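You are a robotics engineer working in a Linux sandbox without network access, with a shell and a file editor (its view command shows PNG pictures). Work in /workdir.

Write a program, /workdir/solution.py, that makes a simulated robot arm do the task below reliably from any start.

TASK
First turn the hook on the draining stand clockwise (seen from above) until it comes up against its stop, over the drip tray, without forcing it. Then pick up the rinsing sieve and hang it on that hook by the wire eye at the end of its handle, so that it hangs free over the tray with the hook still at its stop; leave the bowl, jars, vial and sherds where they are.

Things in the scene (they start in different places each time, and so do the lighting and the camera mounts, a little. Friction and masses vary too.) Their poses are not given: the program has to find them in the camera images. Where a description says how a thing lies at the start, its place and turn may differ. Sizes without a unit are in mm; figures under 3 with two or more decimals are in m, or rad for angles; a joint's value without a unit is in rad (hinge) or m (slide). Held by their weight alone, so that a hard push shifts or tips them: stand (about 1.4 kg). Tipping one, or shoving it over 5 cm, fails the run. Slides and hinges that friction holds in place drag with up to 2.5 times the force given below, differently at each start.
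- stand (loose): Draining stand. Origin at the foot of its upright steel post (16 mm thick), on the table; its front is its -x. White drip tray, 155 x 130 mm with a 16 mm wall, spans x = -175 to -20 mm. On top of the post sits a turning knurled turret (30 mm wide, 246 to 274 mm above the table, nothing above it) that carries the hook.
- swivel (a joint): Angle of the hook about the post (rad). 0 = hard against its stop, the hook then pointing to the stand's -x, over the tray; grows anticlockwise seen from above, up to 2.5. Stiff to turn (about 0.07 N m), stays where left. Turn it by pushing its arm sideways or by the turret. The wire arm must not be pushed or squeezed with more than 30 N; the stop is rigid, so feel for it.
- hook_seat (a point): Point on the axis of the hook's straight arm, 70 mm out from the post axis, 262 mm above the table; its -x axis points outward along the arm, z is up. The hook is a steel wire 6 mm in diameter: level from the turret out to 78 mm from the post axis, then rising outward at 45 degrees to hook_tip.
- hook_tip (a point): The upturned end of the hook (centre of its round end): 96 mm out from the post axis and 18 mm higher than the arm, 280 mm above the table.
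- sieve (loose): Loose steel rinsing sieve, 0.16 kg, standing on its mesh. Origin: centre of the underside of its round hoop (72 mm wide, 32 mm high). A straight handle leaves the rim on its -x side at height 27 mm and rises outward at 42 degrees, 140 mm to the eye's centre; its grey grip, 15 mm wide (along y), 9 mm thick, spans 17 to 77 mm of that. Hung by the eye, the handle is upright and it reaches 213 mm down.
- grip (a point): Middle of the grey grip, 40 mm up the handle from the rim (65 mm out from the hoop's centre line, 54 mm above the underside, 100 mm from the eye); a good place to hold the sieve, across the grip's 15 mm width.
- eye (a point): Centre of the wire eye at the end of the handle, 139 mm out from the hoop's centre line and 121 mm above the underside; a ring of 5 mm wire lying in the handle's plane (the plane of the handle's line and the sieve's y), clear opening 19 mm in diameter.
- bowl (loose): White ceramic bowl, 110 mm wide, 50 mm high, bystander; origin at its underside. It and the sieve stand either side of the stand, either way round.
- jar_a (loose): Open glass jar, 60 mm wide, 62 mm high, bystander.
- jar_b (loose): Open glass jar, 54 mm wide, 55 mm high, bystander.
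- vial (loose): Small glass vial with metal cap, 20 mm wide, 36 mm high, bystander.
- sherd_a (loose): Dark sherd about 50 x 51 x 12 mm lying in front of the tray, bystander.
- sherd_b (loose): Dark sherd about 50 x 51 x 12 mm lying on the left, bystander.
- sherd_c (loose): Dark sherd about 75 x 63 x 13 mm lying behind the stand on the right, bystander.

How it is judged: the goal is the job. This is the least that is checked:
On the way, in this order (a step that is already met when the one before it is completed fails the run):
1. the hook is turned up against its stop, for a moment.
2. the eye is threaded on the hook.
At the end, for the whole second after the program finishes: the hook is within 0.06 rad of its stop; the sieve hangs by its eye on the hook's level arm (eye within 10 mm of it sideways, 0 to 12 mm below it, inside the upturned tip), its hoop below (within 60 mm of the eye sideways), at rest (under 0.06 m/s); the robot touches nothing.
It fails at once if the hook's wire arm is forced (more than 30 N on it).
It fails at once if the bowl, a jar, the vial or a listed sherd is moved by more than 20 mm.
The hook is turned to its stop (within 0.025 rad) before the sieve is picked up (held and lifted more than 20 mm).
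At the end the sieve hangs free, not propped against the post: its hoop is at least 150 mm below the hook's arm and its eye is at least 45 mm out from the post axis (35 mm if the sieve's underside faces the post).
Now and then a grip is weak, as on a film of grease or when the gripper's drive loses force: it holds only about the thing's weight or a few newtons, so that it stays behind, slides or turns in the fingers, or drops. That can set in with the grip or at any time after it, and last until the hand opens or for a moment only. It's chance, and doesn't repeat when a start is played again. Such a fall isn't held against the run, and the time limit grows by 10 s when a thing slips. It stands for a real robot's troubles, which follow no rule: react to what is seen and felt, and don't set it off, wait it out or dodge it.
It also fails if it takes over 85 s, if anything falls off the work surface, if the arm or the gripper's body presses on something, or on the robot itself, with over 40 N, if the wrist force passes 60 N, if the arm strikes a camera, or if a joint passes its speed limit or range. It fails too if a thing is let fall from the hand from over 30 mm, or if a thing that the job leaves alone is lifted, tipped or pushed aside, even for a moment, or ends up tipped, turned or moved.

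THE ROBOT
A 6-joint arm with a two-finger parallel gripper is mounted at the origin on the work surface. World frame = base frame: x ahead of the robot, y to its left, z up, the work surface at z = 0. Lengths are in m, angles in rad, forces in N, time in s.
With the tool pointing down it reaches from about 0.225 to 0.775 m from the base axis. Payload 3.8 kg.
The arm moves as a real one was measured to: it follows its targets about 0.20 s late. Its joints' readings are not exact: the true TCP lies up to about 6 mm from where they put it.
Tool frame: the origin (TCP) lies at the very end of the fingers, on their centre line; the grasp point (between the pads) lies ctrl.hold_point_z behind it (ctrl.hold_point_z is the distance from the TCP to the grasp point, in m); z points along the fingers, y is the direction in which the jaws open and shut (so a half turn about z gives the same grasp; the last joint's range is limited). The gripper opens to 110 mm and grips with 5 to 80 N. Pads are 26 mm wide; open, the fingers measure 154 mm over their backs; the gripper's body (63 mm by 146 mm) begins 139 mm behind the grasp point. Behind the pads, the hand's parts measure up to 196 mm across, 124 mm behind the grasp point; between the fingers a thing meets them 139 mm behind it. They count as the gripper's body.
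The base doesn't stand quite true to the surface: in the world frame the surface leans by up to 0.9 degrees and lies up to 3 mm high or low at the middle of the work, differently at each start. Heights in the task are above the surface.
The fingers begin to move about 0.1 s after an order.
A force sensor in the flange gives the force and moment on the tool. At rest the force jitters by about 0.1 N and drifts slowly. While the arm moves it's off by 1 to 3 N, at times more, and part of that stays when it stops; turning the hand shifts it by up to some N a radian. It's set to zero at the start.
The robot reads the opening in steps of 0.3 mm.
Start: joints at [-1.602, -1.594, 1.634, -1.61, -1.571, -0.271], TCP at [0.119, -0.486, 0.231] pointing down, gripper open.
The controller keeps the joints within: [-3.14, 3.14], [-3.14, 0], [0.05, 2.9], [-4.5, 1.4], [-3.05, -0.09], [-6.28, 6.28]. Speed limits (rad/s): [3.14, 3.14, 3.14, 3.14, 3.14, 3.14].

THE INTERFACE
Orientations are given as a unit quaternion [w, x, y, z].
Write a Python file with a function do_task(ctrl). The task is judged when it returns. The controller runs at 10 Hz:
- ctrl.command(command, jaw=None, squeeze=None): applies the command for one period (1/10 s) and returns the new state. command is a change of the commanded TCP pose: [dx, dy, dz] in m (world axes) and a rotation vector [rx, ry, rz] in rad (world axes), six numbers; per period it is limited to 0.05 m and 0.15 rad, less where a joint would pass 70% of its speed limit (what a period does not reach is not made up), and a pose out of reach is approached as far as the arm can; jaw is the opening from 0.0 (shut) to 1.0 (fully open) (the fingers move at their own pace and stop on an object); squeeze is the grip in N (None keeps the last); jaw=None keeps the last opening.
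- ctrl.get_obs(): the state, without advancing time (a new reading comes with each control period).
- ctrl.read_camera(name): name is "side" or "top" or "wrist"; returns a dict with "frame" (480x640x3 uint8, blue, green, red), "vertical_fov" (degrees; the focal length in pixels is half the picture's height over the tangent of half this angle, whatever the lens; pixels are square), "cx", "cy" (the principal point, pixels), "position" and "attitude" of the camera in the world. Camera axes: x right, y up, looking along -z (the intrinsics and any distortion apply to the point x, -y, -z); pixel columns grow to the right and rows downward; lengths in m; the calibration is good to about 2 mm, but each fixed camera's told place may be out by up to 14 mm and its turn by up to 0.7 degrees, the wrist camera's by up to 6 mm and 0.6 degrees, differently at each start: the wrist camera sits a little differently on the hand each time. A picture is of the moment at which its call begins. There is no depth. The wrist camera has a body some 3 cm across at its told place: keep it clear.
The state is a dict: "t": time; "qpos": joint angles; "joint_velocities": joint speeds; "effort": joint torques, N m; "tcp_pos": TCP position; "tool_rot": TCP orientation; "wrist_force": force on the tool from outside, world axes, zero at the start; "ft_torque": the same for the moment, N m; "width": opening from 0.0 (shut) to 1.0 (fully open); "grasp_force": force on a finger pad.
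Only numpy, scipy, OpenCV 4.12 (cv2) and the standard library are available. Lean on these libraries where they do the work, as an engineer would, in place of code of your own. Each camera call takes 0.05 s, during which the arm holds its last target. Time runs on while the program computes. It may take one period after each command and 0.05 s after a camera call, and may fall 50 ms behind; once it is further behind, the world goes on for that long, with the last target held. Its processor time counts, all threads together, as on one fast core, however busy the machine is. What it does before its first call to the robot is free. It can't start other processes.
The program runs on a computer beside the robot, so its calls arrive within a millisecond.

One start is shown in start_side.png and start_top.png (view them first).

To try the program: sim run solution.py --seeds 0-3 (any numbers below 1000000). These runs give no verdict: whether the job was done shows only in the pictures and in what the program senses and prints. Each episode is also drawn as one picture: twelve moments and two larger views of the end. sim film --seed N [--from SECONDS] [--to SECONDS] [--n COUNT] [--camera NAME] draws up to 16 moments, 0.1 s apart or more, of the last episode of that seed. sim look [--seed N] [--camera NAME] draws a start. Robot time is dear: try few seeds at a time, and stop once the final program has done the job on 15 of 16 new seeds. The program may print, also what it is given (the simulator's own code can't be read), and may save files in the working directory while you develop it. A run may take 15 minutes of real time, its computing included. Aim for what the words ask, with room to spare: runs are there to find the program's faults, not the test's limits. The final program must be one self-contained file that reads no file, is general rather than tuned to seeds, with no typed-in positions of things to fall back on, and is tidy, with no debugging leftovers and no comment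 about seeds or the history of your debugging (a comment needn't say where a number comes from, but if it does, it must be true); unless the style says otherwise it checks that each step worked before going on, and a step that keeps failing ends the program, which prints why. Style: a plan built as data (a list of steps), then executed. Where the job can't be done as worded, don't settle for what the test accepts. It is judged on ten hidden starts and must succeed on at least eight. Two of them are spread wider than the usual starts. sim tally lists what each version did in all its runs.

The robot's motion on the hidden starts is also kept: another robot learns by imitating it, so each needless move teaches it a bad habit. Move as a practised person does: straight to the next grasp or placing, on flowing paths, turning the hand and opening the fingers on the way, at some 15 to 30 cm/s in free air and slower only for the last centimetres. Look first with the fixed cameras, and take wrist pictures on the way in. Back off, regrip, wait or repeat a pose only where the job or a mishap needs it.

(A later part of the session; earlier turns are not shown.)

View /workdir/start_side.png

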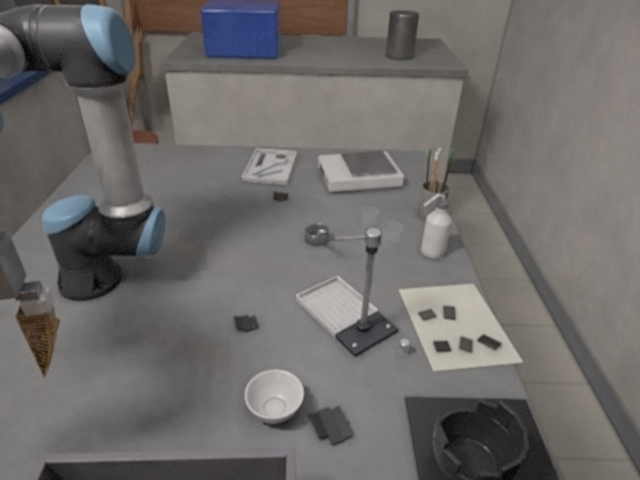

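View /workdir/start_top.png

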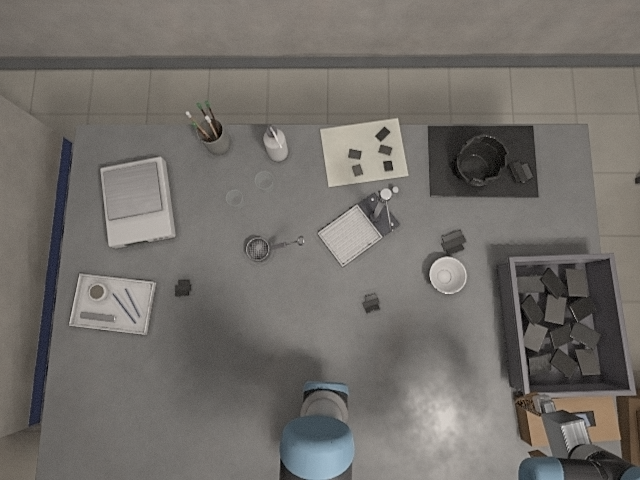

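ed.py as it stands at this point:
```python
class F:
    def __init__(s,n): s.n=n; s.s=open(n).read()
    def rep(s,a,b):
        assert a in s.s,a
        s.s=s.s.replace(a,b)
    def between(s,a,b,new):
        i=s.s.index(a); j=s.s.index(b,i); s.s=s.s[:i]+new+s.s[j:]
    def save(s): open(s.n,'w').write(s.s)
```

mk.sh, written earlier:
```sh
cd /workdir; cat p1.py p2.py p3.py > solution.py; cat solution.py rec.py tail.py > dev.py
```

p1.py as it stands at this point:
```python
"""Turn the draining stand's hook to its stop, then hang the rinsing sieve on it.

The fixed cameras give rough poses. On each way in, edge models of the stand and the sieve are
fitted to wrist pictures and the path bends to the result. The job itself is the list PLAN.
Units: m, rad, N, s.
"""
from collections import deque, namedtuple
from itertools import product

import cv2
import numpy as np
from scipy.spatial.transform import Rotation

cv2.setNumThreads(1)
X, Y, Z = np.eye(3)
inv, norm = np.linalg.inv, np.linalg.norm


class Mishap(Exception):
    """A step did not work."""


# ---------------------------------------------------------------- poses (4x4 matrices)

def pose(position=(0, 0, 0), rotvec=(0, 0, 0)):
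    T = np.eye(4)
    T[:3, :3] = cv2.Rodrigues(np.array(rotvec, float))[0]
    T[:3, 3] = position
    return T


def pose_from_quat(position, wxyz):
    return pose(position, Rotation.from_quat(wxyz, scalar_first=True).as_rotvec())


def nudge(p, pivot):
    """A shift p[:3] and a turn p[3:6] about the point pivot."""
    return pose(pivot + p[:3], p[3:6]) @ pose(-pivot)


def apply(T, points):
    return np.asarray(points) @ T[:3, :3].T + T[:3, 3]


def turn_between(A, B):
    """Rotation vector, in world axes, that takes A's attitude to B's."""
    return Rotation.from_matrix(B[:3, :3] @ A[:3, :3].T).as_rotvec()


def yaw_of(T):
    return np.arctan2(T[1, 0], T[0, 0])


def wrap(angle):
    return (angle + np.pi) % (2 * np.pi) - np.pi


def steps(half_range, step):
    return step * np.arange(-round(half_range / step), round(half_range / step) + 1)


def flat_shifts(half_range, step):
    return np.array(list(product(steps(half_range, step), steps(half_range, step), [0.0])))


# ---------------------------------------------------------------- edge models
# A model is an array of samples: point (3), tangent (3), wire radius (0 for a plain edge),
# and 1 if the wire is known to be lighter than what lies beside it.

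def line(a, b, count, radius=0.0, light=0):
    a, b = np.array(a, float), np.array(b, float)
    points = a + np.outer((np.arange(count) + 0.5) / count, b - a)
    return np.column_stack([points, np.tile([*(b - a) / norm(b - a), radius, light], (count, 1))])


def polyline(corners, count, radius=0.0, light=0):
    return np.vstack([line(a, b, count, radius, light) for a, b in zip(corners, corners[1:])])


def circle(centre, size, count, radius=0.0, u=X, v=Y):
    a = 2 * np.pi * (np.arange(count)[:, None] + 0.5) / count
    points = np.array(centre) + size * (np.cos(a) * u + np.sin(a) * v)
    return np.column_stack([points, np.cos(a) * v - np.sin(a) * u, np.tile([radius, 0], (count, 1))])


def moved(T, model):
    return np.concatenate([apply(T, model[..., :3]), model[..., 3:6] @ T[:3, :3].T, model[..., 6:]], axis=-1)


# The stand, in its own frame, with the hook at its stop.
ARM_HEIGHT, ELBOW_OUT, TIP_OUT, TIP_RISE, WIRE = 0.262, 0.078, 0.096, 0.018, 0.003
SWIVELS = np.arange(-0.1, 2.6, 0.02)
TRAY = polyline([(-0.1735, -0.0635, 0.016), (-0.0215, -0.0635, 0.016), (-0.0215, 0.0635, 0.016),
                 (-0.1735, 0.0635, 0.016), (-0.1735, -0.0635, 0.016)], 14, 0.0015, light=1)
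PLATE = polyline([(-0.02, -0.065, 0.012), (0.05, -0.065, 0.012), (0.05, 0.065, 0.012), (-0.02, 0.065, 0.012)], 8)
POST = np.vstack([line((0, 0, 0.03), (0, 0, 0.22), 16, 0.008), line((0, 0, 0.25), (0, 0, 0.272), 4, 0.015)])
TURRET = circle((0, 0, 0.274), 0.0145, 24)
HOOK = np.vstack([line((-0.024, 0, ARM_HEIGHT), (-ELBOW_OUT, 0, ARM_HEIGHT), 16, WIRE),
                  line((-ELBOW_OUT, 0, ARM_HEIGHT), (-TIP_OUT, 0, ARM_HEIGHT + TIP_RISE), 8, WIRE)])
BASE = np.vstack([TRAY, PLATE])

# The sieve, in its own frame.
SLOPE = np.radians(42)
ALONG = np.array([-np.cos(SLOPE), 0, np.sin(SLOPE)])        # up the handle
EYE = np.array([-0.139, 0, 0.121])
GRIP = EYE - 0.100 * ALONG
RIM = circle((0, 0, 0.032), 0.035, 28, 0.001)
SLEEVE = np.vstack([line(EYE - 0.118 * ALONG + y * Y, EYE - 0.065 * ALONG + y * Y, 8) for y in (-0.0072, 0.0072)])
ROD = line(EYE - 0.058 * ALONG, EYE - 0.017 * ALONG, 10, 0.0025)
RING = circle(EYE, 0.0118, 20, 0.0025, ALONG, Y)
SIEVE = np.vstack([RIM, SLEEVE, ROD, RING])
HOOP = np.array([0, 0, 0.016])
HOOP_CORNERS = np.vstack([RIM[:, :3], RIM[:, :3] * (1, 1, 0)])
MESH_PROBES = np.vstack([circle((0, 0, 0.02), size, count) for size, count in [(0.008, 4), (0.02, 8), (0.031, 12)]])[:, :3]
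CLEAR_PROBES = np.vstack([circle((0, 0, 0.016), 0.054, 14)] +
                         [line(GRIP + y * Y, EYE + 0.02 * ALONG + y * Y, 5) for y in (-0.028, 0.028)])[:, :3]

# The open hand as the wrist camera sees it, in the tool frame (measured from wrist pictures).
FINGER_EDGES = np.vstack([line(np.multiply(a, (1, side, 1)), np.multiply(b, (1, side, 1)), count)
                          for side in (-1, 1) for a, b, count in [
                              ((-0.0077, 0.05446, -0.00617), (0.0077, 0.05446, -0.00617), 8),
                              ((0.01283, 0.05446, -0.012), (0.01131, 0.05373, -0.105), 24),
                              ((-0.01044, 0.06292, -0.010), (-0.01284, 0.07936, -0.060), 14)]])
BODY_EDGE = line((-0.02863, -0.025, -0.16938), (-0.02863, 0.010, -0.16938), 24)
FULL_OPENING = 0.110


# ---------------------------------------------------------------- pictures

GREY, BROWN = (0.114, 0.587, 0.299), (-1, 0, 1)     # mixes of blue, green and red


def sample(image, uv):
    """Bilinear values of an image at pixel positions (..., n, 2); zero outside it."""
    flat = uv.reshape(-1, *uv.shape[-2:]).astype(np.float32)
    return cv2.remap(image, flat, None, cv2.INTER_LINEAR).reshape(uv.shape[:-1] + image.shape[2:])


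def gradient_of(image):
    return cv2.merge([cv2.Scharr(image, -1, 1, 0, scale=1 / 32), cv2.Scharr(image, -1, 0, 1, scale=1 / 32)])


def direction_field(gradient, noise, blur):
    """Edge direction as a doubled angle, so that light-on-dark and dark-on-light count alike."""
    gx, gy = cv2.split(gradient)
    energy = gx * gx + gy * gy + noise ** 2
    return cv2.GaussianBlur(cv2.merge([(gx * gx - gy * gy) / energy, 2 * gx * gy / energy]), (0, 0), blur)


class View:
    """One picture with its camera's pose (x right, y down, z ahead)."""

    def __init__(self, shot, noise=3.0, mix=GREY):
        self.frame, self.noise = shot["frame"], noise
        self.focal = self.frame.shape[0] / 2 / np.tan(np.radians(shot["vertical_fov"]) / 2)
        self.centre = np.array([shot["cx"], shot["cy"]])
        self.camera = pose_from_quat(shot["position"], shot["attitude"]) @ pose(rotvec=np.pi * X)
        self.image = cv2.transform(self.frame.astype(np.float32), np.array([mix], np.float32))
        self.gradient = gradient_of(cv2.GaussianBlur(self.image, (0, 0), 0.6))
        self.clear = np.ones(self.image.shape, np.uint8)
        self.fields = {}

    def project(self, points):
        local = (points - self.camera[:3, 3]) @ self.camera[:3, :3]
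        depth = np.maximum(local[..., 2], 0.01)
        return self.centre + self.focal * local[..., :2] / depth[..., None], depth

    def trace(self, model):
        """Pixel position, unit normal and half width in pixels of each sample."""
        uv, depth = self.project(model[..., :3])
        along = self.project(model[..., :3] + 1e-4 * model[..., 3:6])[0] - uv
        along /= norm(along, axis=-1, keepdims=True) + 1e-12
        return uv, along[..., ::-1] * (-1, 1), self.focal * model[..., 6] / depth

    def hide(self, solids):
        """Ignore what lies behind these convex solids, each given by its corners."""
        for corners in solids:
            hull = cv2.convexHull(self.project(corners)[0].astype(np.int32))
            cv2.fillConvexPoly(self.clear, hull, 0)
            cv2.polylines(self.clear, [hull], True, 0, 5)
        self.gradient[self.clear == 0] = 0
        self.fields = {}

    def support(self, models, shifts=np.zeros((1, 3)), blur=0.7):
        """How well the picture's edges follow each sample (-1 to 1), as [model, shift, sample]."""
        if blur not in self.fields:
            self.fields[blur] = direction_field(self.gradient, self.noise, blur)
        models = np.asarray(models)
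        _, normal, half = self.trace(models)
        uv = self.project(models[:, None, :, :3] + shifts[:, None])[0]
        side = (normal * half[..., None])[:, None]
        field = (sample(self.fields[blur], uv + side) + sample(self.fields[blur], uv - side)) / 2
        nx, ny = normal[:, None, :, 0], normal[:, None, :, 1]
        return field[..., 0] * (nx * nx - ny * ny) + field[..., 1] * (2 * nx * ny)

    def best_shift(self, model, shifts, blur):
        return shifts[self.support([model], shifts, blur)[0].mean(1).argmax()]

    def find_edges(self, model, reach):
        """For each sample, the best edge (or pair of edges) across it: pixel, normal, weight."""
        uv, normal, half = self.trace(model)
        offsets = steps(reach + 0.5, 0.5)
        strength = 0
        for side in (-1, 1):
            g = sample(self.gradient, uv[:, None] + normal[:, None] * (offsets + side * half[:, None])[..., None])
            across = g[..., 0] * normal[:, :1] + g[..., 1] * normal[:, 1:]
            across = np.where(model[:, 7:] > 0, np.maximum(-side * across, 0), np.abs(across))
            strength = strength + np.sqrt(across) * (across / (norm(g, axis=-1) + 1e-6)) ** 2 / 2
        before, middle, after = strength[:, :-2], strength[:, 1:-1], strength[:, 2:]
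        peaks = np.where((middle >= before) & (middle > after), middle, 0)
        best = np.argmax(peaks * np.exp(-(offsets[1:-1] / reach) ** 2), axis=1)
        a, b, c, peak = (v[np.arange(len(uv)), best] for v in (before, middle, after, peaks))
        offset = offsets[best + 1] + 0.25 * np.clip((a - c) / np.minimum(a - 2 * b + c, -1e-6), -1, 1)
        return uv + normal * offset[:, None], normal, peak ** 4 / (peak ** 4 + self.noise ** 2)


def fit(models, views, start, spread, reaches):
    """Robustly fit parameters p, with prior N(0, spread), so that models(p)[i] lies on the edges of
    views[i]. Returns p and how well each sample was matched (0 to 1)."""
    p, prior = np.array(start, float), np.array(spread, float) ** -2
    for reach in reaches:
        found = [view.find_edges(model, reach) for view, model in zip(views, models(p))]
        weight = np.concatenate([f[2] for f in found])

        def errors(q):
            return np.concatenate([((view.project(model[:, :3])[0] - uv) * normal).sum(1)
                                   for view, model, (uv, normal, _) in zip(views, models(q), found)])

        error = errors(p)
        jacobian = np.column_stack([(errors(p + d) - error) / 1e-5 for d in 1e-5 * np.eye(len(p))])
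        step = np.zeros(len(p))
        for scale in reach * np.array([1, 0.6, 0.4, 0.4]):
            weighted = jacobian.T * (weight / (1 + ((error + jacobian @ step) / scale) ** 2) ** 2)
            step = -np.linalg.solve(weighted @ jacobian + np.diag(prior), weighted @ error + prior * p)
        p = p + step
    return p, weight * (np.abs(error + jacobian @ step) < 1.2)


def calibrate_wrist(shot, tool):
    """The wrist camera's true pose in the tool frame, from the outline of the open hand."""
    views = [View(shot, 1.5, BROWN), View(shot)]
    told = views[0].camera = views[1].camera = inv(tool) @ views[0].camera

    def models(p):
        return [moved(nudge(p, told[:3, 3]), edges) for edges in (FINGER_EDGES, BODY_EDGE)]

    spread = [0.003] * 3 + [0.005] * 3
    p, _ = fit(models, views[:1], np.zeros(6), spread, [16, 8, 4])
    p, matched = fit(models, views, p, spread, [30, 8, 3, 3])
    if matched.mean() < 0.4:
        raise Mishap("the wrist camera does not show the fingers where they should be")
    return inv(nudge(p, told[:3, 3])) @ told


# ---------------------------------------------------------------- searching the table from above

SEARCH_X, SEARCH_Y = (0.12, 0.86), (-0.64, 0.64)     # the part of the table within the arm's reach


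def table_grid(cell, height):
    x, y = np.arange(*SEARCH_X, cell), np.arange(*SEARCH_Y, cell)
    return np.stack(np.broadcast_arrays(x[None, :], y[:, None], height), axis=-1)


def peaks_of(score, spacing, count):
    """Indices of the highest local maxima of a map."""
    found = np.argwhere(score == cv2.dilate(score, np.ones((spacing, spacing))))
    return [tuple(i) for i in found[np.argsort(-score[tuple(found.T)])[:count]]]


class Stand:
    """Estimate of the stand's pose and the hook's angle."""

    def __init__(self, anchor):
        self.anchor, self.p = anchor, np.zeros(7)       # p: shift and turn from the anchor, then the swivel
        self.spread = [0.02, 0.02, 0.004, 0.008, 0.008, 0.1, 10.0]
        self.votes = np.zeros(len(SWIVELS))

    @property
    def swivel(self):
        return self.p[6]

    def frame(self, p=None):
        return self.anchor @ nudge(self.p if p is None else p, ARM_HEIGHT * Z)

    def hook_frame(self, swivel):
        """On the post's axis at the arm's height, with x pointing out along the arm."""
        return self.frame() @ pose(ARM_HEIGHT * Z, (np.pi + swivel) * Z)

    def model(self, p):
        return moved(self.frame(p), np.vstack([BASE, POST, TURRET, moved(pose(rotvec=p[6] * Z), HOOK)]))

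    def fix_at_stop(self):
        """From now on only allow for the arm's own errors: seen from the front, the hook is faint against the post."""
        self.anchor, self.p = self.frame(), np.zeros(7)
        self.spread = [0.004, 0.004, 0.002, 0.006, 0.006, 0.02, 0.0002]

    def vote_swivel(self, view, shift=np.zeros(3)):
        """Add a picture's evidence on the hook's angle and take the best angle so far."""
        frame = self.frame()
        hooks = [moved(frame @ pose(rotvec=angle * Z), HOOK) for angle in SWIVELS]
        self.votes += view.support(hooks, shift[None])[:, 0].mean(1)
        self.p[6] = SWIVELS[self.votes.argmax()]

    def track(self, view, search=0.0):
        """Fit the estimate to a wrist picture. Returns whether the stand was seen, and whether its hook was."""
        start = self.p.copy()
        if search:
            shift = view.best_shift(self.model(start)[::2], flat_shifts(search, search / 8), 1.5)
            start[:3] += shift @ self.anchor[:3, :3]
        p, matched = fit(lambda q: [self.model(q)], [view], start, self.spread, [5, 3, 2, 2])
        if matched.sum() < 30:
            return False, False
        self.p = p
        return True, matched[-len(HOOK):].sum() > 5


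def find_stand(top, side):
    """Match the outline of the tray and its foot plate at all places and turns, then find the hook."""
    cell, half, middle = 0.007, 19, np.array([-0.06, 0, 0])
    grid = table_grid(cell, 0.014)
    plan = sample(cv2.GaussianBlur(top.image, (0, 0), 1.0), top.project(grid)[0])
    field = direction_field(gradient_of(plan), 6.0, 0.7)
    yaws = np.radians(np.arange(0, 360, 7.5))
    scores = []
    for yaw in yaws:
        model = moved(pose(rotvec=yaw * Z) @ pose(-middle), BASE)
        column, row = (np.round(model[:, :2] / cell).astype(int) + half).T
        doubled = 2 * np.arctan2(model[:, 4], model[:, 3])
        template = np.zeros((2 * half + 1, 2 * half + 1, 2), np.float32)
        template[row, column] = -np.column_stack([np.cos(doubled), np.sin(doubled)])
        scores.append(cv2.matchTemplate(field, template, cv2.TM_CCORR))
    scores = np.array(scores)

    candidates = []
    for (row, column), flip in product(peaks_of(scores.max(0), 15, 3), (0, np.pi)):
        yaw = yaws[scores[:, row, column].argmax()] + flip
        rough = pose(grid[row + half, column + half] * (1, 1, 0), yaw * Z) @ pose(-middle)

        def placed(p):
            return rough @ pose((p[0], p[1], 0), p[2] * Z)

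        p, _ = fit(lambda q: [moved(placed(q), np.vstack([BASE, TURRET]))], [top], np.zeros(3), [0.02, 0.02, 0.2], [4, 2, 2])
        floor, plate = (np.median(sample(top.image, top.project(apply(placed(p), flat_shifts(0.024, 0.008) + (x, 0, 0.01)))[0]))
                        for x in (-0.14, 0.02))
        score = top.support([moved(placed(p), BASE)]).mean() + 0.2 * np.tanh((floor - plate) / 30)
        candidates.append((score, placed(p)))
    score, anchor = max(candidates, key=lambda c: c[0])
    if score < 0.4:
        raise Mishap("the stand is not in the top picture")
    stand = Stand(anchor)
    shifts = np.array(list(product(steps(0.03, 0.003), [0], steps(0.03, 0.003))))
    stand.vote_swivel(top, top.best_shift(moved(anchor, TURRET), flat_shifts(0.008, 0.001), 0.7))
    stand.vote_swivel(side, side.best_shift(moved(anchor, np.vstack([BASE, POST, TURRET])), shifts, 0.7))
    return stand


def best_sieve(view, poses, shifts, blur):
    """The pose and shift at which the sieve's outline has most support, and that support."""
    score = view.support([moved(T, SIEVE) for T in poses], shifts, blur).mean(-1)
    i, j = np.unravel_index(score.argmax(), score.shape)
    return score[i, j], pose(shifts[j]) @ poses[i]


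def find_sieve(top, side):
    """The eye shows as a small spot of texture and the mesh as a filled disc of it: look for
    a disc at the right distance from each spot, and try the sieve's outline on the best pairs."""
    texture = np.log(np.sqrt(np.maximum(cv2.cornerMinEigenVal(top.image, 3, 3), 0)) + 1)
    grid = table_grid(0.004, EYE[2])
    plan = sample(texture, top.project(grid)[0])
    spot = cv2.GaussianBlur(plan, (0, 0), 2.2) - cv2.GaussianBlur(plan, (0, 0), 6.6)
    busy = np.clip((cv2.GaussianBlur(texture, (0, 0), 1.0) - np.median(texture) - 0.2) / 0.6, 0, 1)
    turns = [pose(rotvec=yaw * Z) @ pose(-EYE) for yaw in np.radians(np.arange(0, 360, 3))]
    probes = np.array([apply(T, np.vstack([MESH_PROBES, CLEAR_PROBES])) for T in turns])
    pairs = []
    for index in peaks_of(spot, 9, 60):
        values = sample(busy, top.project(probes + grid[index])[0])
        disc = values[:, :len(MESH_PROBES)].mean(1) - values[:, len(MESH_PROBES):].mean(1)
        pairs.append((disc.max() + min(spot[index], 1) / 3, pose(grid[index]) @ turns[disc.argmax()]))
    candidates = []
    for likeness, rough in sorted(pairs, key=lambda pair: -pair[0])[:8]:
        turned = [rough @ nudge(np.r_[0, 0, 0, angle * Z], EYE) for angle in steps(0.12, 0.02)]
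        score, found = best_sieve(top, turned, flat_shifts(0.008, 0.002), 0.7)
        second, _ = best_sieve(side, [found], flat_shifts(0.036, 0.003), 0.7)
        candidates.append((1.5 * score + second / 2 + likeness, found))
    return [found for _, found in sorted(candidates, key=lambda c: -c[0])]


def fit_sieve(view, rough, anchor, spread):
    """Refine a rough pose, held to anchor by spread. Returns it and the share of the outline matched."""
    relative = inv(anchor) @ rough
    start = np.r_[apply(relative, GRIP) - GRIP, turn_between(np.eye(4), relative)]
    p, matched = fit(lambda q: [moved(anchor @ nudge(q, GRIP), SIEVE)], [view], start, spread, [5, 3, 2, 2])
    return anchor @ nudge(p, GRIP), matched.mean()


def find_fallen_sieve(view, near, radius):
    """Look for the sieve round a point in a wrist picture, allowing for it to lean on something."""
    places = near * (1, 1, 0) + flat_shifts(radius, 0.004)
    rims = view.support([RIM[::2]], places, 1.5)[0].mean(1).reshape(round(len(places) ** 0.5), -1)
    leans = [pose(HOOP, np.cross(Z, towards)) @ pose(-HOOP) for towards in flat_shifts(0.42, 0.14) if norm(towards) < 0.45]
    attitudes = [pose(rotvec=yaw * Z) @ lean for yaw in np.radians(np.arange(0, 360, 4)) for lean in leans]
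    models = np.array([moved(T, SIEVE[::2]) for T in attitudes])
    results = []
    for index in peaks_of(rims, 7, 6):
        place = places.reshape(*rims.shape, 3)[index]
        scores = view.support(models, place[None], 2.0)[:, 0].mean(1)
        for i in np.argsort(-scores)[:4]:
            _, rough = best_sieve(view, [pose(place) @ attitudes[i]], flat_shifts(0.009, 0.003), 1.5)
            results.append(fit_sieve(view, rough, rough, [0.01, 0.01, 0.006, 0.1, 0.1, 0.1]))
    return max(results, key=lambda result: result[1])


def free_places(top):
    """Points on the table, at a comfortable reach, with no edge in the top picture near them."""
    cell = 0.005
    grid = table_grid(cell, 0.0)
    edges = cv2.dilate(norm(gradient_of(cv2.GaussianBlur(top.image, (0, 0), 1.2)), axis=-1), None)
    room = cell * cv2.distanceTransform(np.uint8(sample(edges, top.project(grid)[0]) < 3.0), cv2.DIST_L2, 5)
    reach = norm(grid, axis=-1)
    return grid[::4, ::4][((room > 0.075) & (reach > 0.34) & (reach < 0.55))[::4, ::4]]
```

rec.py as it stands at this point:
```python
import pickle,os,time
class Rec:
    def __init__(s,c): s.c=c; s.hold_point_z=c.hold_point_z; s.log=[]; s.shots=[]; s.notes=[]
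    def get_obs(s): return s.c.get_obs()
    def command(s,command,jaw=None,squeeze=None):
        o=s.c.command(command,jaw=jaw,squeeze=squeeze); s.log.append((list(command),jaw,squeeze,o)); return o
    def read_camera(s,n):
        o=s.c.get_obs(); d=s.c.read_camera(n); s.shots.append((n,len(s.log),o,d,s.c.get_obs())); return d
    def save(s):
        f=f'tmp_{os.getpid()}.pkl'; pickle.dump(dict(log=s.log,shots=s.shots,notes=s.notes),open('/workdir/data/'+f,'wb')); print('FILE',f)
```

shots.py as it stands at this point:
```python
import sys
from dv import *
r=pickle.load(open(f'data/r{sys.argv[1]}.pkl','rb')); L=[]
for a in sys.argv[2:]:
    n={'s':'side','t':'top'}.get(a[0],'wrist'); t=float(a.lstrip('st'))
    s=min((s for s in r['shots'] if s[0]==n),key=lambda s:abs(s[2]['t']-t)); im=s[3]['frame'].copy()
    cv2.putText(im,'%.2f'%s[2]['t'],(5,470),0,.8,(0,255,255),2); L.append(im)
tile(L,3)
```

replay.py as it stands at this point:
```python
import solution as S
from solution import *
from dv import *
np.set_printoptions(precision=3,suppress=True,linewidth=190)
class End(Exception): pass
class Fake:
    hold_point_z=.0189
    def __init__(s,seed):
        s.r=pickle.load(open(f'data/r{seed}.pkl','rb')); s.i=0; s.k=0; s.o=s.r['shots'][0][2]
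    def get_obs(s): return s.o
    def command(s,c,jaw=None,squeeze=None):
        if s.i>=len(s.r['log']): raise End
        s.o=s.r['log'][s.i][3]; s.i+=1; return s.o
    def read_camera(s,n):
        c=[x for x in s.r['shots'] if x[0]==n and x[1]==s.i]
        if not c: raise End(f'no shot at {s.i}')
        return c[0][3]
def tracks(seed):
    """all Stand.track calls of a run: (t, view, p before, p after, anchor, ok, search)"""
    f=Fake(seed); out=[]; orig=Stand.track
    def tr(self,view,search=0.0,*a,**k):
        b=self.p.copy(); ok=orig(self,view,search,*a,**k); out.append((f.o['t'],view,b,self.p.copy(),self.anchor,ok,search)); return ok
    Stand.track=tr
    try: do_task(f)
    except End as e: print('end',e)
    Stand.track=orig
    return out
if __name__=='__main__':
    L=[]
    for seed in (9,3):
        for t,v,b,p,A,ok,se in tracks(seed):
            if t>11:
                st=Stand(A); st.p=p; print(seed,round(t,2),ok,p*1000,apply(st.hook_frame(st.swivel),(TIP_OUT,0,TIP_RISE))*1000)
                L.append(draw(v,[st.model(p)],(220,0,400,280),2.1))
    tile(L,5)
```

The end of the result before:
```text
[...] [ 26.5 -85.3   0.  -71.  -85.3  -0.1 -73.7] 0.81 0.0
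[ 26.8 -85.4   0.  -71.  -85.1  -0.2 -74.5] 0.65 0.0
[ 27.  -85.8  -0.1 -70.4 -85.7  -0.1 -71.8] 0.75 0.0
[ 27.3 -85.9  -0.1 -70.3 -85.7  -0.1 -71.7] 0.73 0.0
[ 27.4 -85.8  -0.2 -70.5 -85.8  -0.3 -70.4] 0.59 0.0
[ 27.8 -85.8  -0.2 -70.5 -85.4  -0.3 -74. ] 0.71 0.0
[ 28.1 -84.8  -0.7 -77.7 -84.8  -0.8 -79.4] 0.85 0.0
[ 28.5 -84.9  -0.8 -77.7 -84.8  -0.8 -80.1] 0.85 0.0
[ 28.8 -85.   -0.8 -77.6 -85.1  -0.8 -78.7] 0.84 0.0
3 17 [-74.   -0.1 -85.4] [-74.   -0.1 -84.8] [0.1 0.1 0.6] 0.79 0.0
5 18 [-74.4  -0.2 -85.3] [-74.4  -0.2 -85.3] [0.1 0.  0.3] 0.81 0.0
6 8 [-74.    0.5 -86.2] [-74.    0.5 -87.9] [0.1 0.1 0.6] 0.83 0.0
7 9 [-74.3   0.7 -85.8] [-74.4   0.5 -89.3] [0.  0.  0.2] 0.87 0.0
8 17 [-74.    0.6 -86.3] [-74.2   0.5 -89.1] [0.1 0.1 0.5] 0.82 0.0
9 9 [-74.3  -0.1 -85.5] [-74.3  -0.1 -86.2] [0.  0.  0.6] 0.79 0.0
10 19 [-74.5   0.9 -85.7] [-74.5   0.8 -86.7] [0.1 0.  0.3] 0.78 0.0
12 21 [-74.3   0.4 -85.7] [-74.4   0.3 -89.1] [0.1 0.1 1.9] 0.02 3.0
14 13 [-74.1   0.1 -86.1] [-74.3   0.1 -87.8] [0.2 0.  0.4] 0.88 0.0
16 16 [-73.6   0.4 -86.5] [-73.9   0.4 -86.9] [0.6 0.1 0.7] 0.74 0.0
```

```bash
cd /workdir; python3 - <<'E'
from ed import F
f=F('p1.py')
f.rep("        strength = 0\n","        sides = []\n")
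f.rep("""            strength = strength + np.sqrt(across) * (across / (norm(g, axis=-1) + 1e-6)) ** 2 / 2
""","""            sides.append(np.sqrt(across) * (across / (norm(g, axis=-1) + 1e-6)) ** 2)
        strength = 0.7 * np.sqrt(sides[0] * sides[1]) + 0.15 * (sides[0] + sides[1])
""")
f.rep("""    def visible(""" if False else """    def support(""",'''    def texture(self):
        """How strongly the picture varies in two directions at once, as a mesh does, over plain table."""
        level = np.log(np.sqrt(np.maximum(cv2.cornerMinEigenVal(self.image, 3, 3), 0)) + 1)
        return (level - np.median(level)) * self.clear

    def support(''')
f.rep("    texture = np.log(np.sqrt(np.maximum(cv2.cornerMinEigenVal(top.image, 3, 3), 0)) + 1)\n","    texture = top.texture()\n")
f.rep(" - np.median(texture) - 0.2)"," - 0.2)")
f.between("def find_fallen_sieve","def free_places",'''def find_fallen_sieve(view, near, radius):
    """Look for the sieve round a point in a wrist picture, allowing for it to lean on something.
    Returns its pose, or None."""
    busy = np.clip((cv2.GaussianBlur(view.texture(), (0, 0), 1.5) - 0.2) / 0.8, 0, 1)
    places = near * (1, 1, 0) + flat_shifts(radius, 0.004)
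    likeness = (view.support([RIM[::2]], places, 1.5)[0].mean(1)
                + sample(busy, view.project(places[:, None] + MESH_PROBES[:12])[0]).mean(1))
    size = round(len(places) ** 0.5)
    leans = [pose(HOOP, np.cross(Z, towards)) @ pose(-HOOP) for towards in flat_shifts(0.48, 0.12) if norm(towards) < 0.5]
    attitudes = [pose(rotvec=yaw * Z) @ lean for yaw in np.radians(np.arange(0, 360, 4)) for lean in leans]
    models = np.array([moved(T, SIEVE[::2]) for T in attitudes])
    results = []
    for row, column in peaks_of(likeness.reshape(size, size), 9, 3):
        place = places[row * size + column]
        scores = view.support(models, place[None], 2.0)[:, 0].mean(1)
        for i in np.argsort(-scores)[:8]:
            _, rough = best_sieve(view, [pose(place) @ attitudes[i]], flat_shifts(0.009, 0.003), 1.5)
            found, _ = fit_sieve(view, rough, rough, FALLEN_SPREAD)
            mesh = sample(busy, view.project(apply(found, MESH_PROBES[:12]))[0]).mean()
            support = view.support([moved(found, SIEVE)])[0, 0]
            results.append((support.mean(), mesh, support[-len(RING):].mean(), found))
    return sorted(results, key=lambda result: -result[0] - result[1] / 2)


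''')
f.rep("def fit_sieve(","""STANDING_SPREAD = [0.02, 0.02, 0.004, 0.012, 0.012, 0.2]     # how far the sieve may be from where it is expected
FALLEN_SPREAD = [0.02, 0.02, 0.01, 0.15, 0.15, 0.2]


def fit_sieve(""")
f.save()
f=F('rec.py')
f.rep("s.shots.append((n,len(s.log),o,d,s.c.get_obs()))","s.shots.append((n,len(s.log),o,dict(d),None))")
f.rep("    def save(s):\n","    def save(s):\n        if len(s.shots)>70:\n            for x in s.shots: x[3]['frame']=cv2.imencode('.png',x[3]['frame'])[1]\n")
f.save()
f=F('dv.py')
f.s+='''
def run(seed):
    r=pickle.load(open(f'/workdir/data/r{seed}.pkl','rb'))
    for x in r['shots']:
        if x[3]['frame'].ndim<3: x[3]['frame']=cv2.imdecode(x[3]['frame'],1)
    return r
'''
f.save()
E
sed -i "s/pickle.load(open(f'data\/r{sys.argv\[1\]}.pkl','rb'))/run(sys.argv[1])/" shots.py show.py; sed -i "s/pickle.load(open(f'data\/r{seed}.pkl','rb'))/run(seed)/" replay.py; sh mk.sh
cat > t3.py <<'E'
from replay import *
import time
def wview(r,s):
    cam=calibrate_wrist(r['shots'][2][3],pose_from_quat(r['shots'][2][2]['tcp_pos'],r['shots'][2][2]['tool_rot']))
    o=s[2]; T=pose_from_quat(o['tcp_pos'],o['tool_rot']); v=View(s[3],2.0); v.camera=T@cam
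    v.hide([apply(T,x) for x in hand_solids(o['width']*.11)]); return v,T
if __name__=='__main__':
  L=[]
  for seed,ts in [(13,(14.17,20.1,6.7)),(12,(16.3,6.9,9.5)),(11,(6.5,9.0)),(14,(7,8.7)),(16,(6.8,9.5)),(9,(7,9.0)),(10,(7,9.5)),(3,(6.2,8.3)),(6,(7,8.8))]:
    r=run(seed)
    for t in ts:
        s=min(r['shots'][3:],key=lambda s:abs(s[2]['t']-t)); v,T=wview(r,s); t0=time.time()
        R=find_fallen_sieve(v,T[:3,3],0.2)
        print(seed,t,T[2,3].round(2),np.array(R[0][:3]),R[0][3][:3,2],[np.array(x[:3]).round(2) for x in R if norm(apply(x[3],EYE)-apply(R[0][3],EYE))>.03][:1],round(time.time()-t0,2))
        L.append(draw(v,[moved(R[0][3],SIEVE)],(60,0,580,420),.8))
  tile(L,5)
E
OMP_NUM_THREADS=1 python3 t3.py
```

View /workdir/m.png

```text
13 14.17 0.24 [0.268 1.    0.045] [-0.013 -0.073  0.997] [array([0.12, 0.49, 0.11])] 0.7
13 20.1 0.16 [0.268 1.    0.058] [ 0.132 -0.028  0.991] [array([ 0.25,  1.  , -0.  ])] 0.54
13 6.7 0.27 [0.37  0.251 0.224] [-0.165  0.147  0.975] [array([0.32, 0.24, 0.07])] 0.53
12 16.3 0.16 [0.8   1.    0.678] [-0.015 -0.029  0.999] [array([0.45, 1.  , 0.15])] 0.68
12 6.9 0.27 [0.477 0.349 0.268] [-0.19  -0.435  0.88 ] [array([0.26, 0.58, 0.16])] 0.99
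12 9.5 0.16 [0.331 1.    0.099] [0.045 0.084 0.995] [array([0.37, 0.38, 0.47])] 0.6
11 6.5 0.27 [0.335 0.39  0.   ] [0.237 0.124 0.964] [array([0.15, 0.62, 0.  ])] 0.5
11 9.0 0.15 [0.806 1.    0.774] [0.007 0.057 0.998] [array([ 0.28,  0.33, -0.  ])] 0.57
14 7 0.27 [0.276 0.354 0.   ] [-0.184  0.039  0.982] [array([0.25, 0.4 , 0.1 ])] 0.62
14 8.7 0.15 [0.271 0.97  0.159] [-0.046  0.207  0.977] [array([0.26, 0.96, 0.04])] 0.75
16 6.8 0.28 [0.376 0.438 0.064] [-0.497 -0.108  0.861] [array([0.3 , 0.39, 0.08])] 0.59
16 9.5 0.16 [0.279 1.    0.129] [-0.182  0.065  0.981] [array([0.27, 1.  , 0.15])] 0.52
9 7 0.27 [0.248 1.    0.25 ] [0.018 0.005 1.   ] [array([0.33, 0.52, 0.08])] 0.57
9 9.0 0.17 [0.437 0.998 0.034] [0.046 0.05  0.998] [array([0.43, 0.98, 0.  ])] 0.63
10 7 0.27 [ 0.379  0.536 -0.045] [0.27  0.597 0.755] [array([0.37, 0.31, 0.09])] 0.6
10 9.5 0.15 [ 0.148  0.998 -0.095] [ 0.087 -0.384  0.919] [array([0.14, 1.  , 0.  ])] 0.57
3 6.2 0.27 [0.404 0.338 0.076] [-0.202 -0.205  0.958] [array([0.35, 0.34, 0.28])] 0.44
3 8.3 0.15 [0.302 0.973 0.104] [ 0.064 -0.076  0.995] [array([0.2 , 0.98, 0.  ])] 0.63
6 7 0.28 [ 0.33   0.58  -0.028] [0.127 0.51  0.851] [array([0.36, 0.42, 0.03])] 0.65
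6 8.8 0.15 [0.303 0.976 0.059] [ 0.17  -0.026  0.985] [array([0.15, 0.3 , 0.19])] 0.62
```

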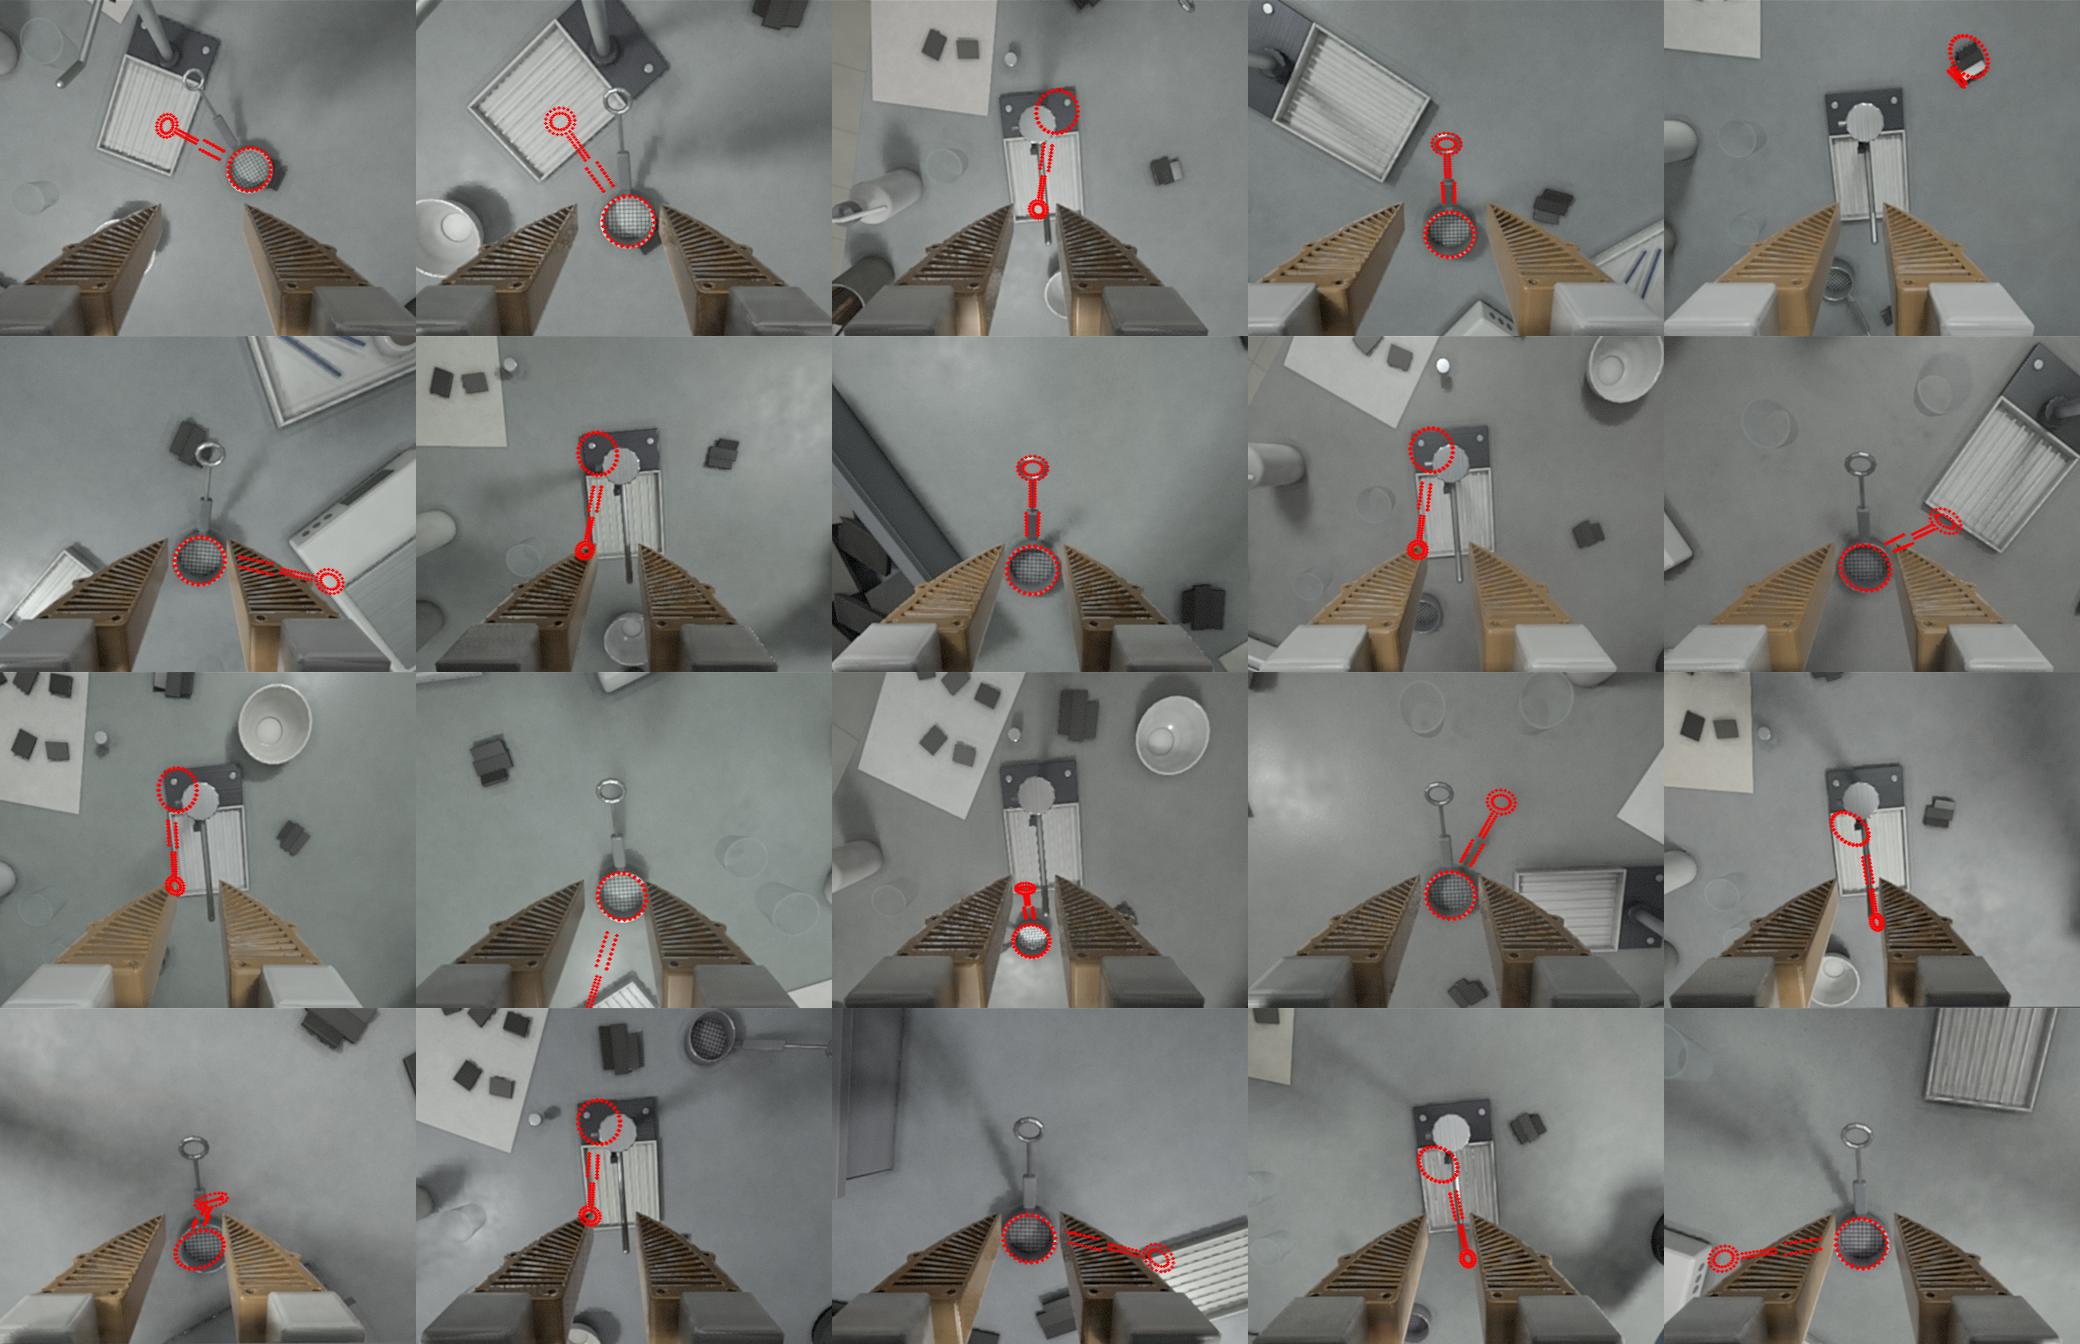

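```bash
cd /workdir; python3 - <<'E'
from ed import F
f=F('p1.py')
f.rep("""    places = near * (1, 1, 0) + flat_shifts(radius, 0.004)
    likeness = (view.support([RIM[::2]], places, 1.5)[0].mean(1)
""","""    middle, shifts = near * (1, 1, 0), flat_shifts(radius, 0.004)
    places = middle + shifts
    likeness = (view.support([moved(pose(middle), RIM[::2])], shifts, 1.5)[0].mean(1)
""")
f.rep("peaks_of(likeness.reshape(size, size), 9, 3)","peaks_of(likeness.reshape(size, size), 9, 2)")
f.rep("view.support(models, place[None], 2.0)[:, 0]","view.support(moved(pose(place), models), blur=2.0)[:, 0]")
f.rep("np.argsort(-scores)[:8]","np.argsort(-scores)[:10]")
f.save()
E
sh mk.sh; OMP_NUM_THREADS=1 python3 t3.py
```

View /workdir/m.png

```text
13 14.17 0.24 [0.787 1.    0.718] [ 0.165 -0.011  0.986] [array([0.3 , 0.72, 0.02])] 0.69
13 20.1 0.16 [0.801 1.    0.748] [0.162 0.017 0.987] [array([0.29, 0.65, 0.07])] 0.57
13 6.7 0.27 [ 0.377  0.395 -0.037] [0.276 0.459 0.845] [array([0.41, 0.26, 0.22])] 0.52
12 16.3 0.16 [0.81  1.    0.705] [-0.033  0.008  0.999] [array([0.28, 0.4 , 0.2 ])] 0.61
12 6.9 0.27 [0.295 0.566 0.197] [0.268 0.365 0.891] [array([0.29, 0.56, 0.13])] 0.61
12 9.5 0.16 [0.654 1.    0.724] [-0.021  0.013  1.   ] [array([0.3 , 0.52, 0.17])] 0.61
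11 6.5 0.27 [0.382 0.644 0.294] [0.303 0.451 0.84 ] [array([0.36, 0.48, 0.02])] 0.54
11 9.0 0.15 [0.806 1.    0.774] [0.007 0.057 0.998] [array([0.4 , 0.25, 0.41])] 0.48
14 7 0.27 [0.373 0.538 0.484] [0.31  0.348 0.885] [array([ 0.4 ,  0.46, -0.01])] 0.6
14 8.7 0.15 [0.763 0.956 0.776] [0.01  0.053 0.999] [array([0.5 , 0.13, 0.61])] 0.61
16 6.8 0.28 [0.376 0.438 0.064] [-0.497 -0.108  0.861] [array([0.39, 0.41, 0.02])] 0.59
16 9.5 0.16 [0.624 1.    0.704] [0.059 0.017 0.998] [array([0.49, 0.13, 0.2 ])] 0.48
9 7 0.27 [0.374 1.    0.085] [ 0.2   -0.48   0.854] [array([0.31, 1.  , 0.11])] 0.54
9 9.0 0.17 [0.755 1.    0.768] [0.014 0.01  1.   ] [array([0.36, 0.2 , 0.3 ])] 0.6
10 7 0.27 [ 0.379  0.536 -0.045] [0.27  0.597 0.755] [array([0.45, 0.3 , 0.11])] 0.6
10 9.5 0.15 [0.607 0.949 0.737] [-0.091 -0.062  0.994] [array([0.29, 0.96, 0.07])] 0.5
3 6.2 0.27 [0.418 0.356 0.036] [0.328 0.42  0.846] [array([0.4 , 0.34, 0.08])] 0.55
3 8.3 0.15 [0.731 0.982 0.726] [-0.022 -0.038  0.999] [array([0.51, 0.13, 0.55])] 0.61
6 7 0.28 [0.335 0.639 0.072] [0.463 0.05  0.885] [array([ 0.33,  0.57, -0.03])] 0.51
6 8.8 0.15 [0.67  0.994 0.664] [-0.08  -0.086  0.993] [array([0.42, 1.  , 0.02])] 0.57
```

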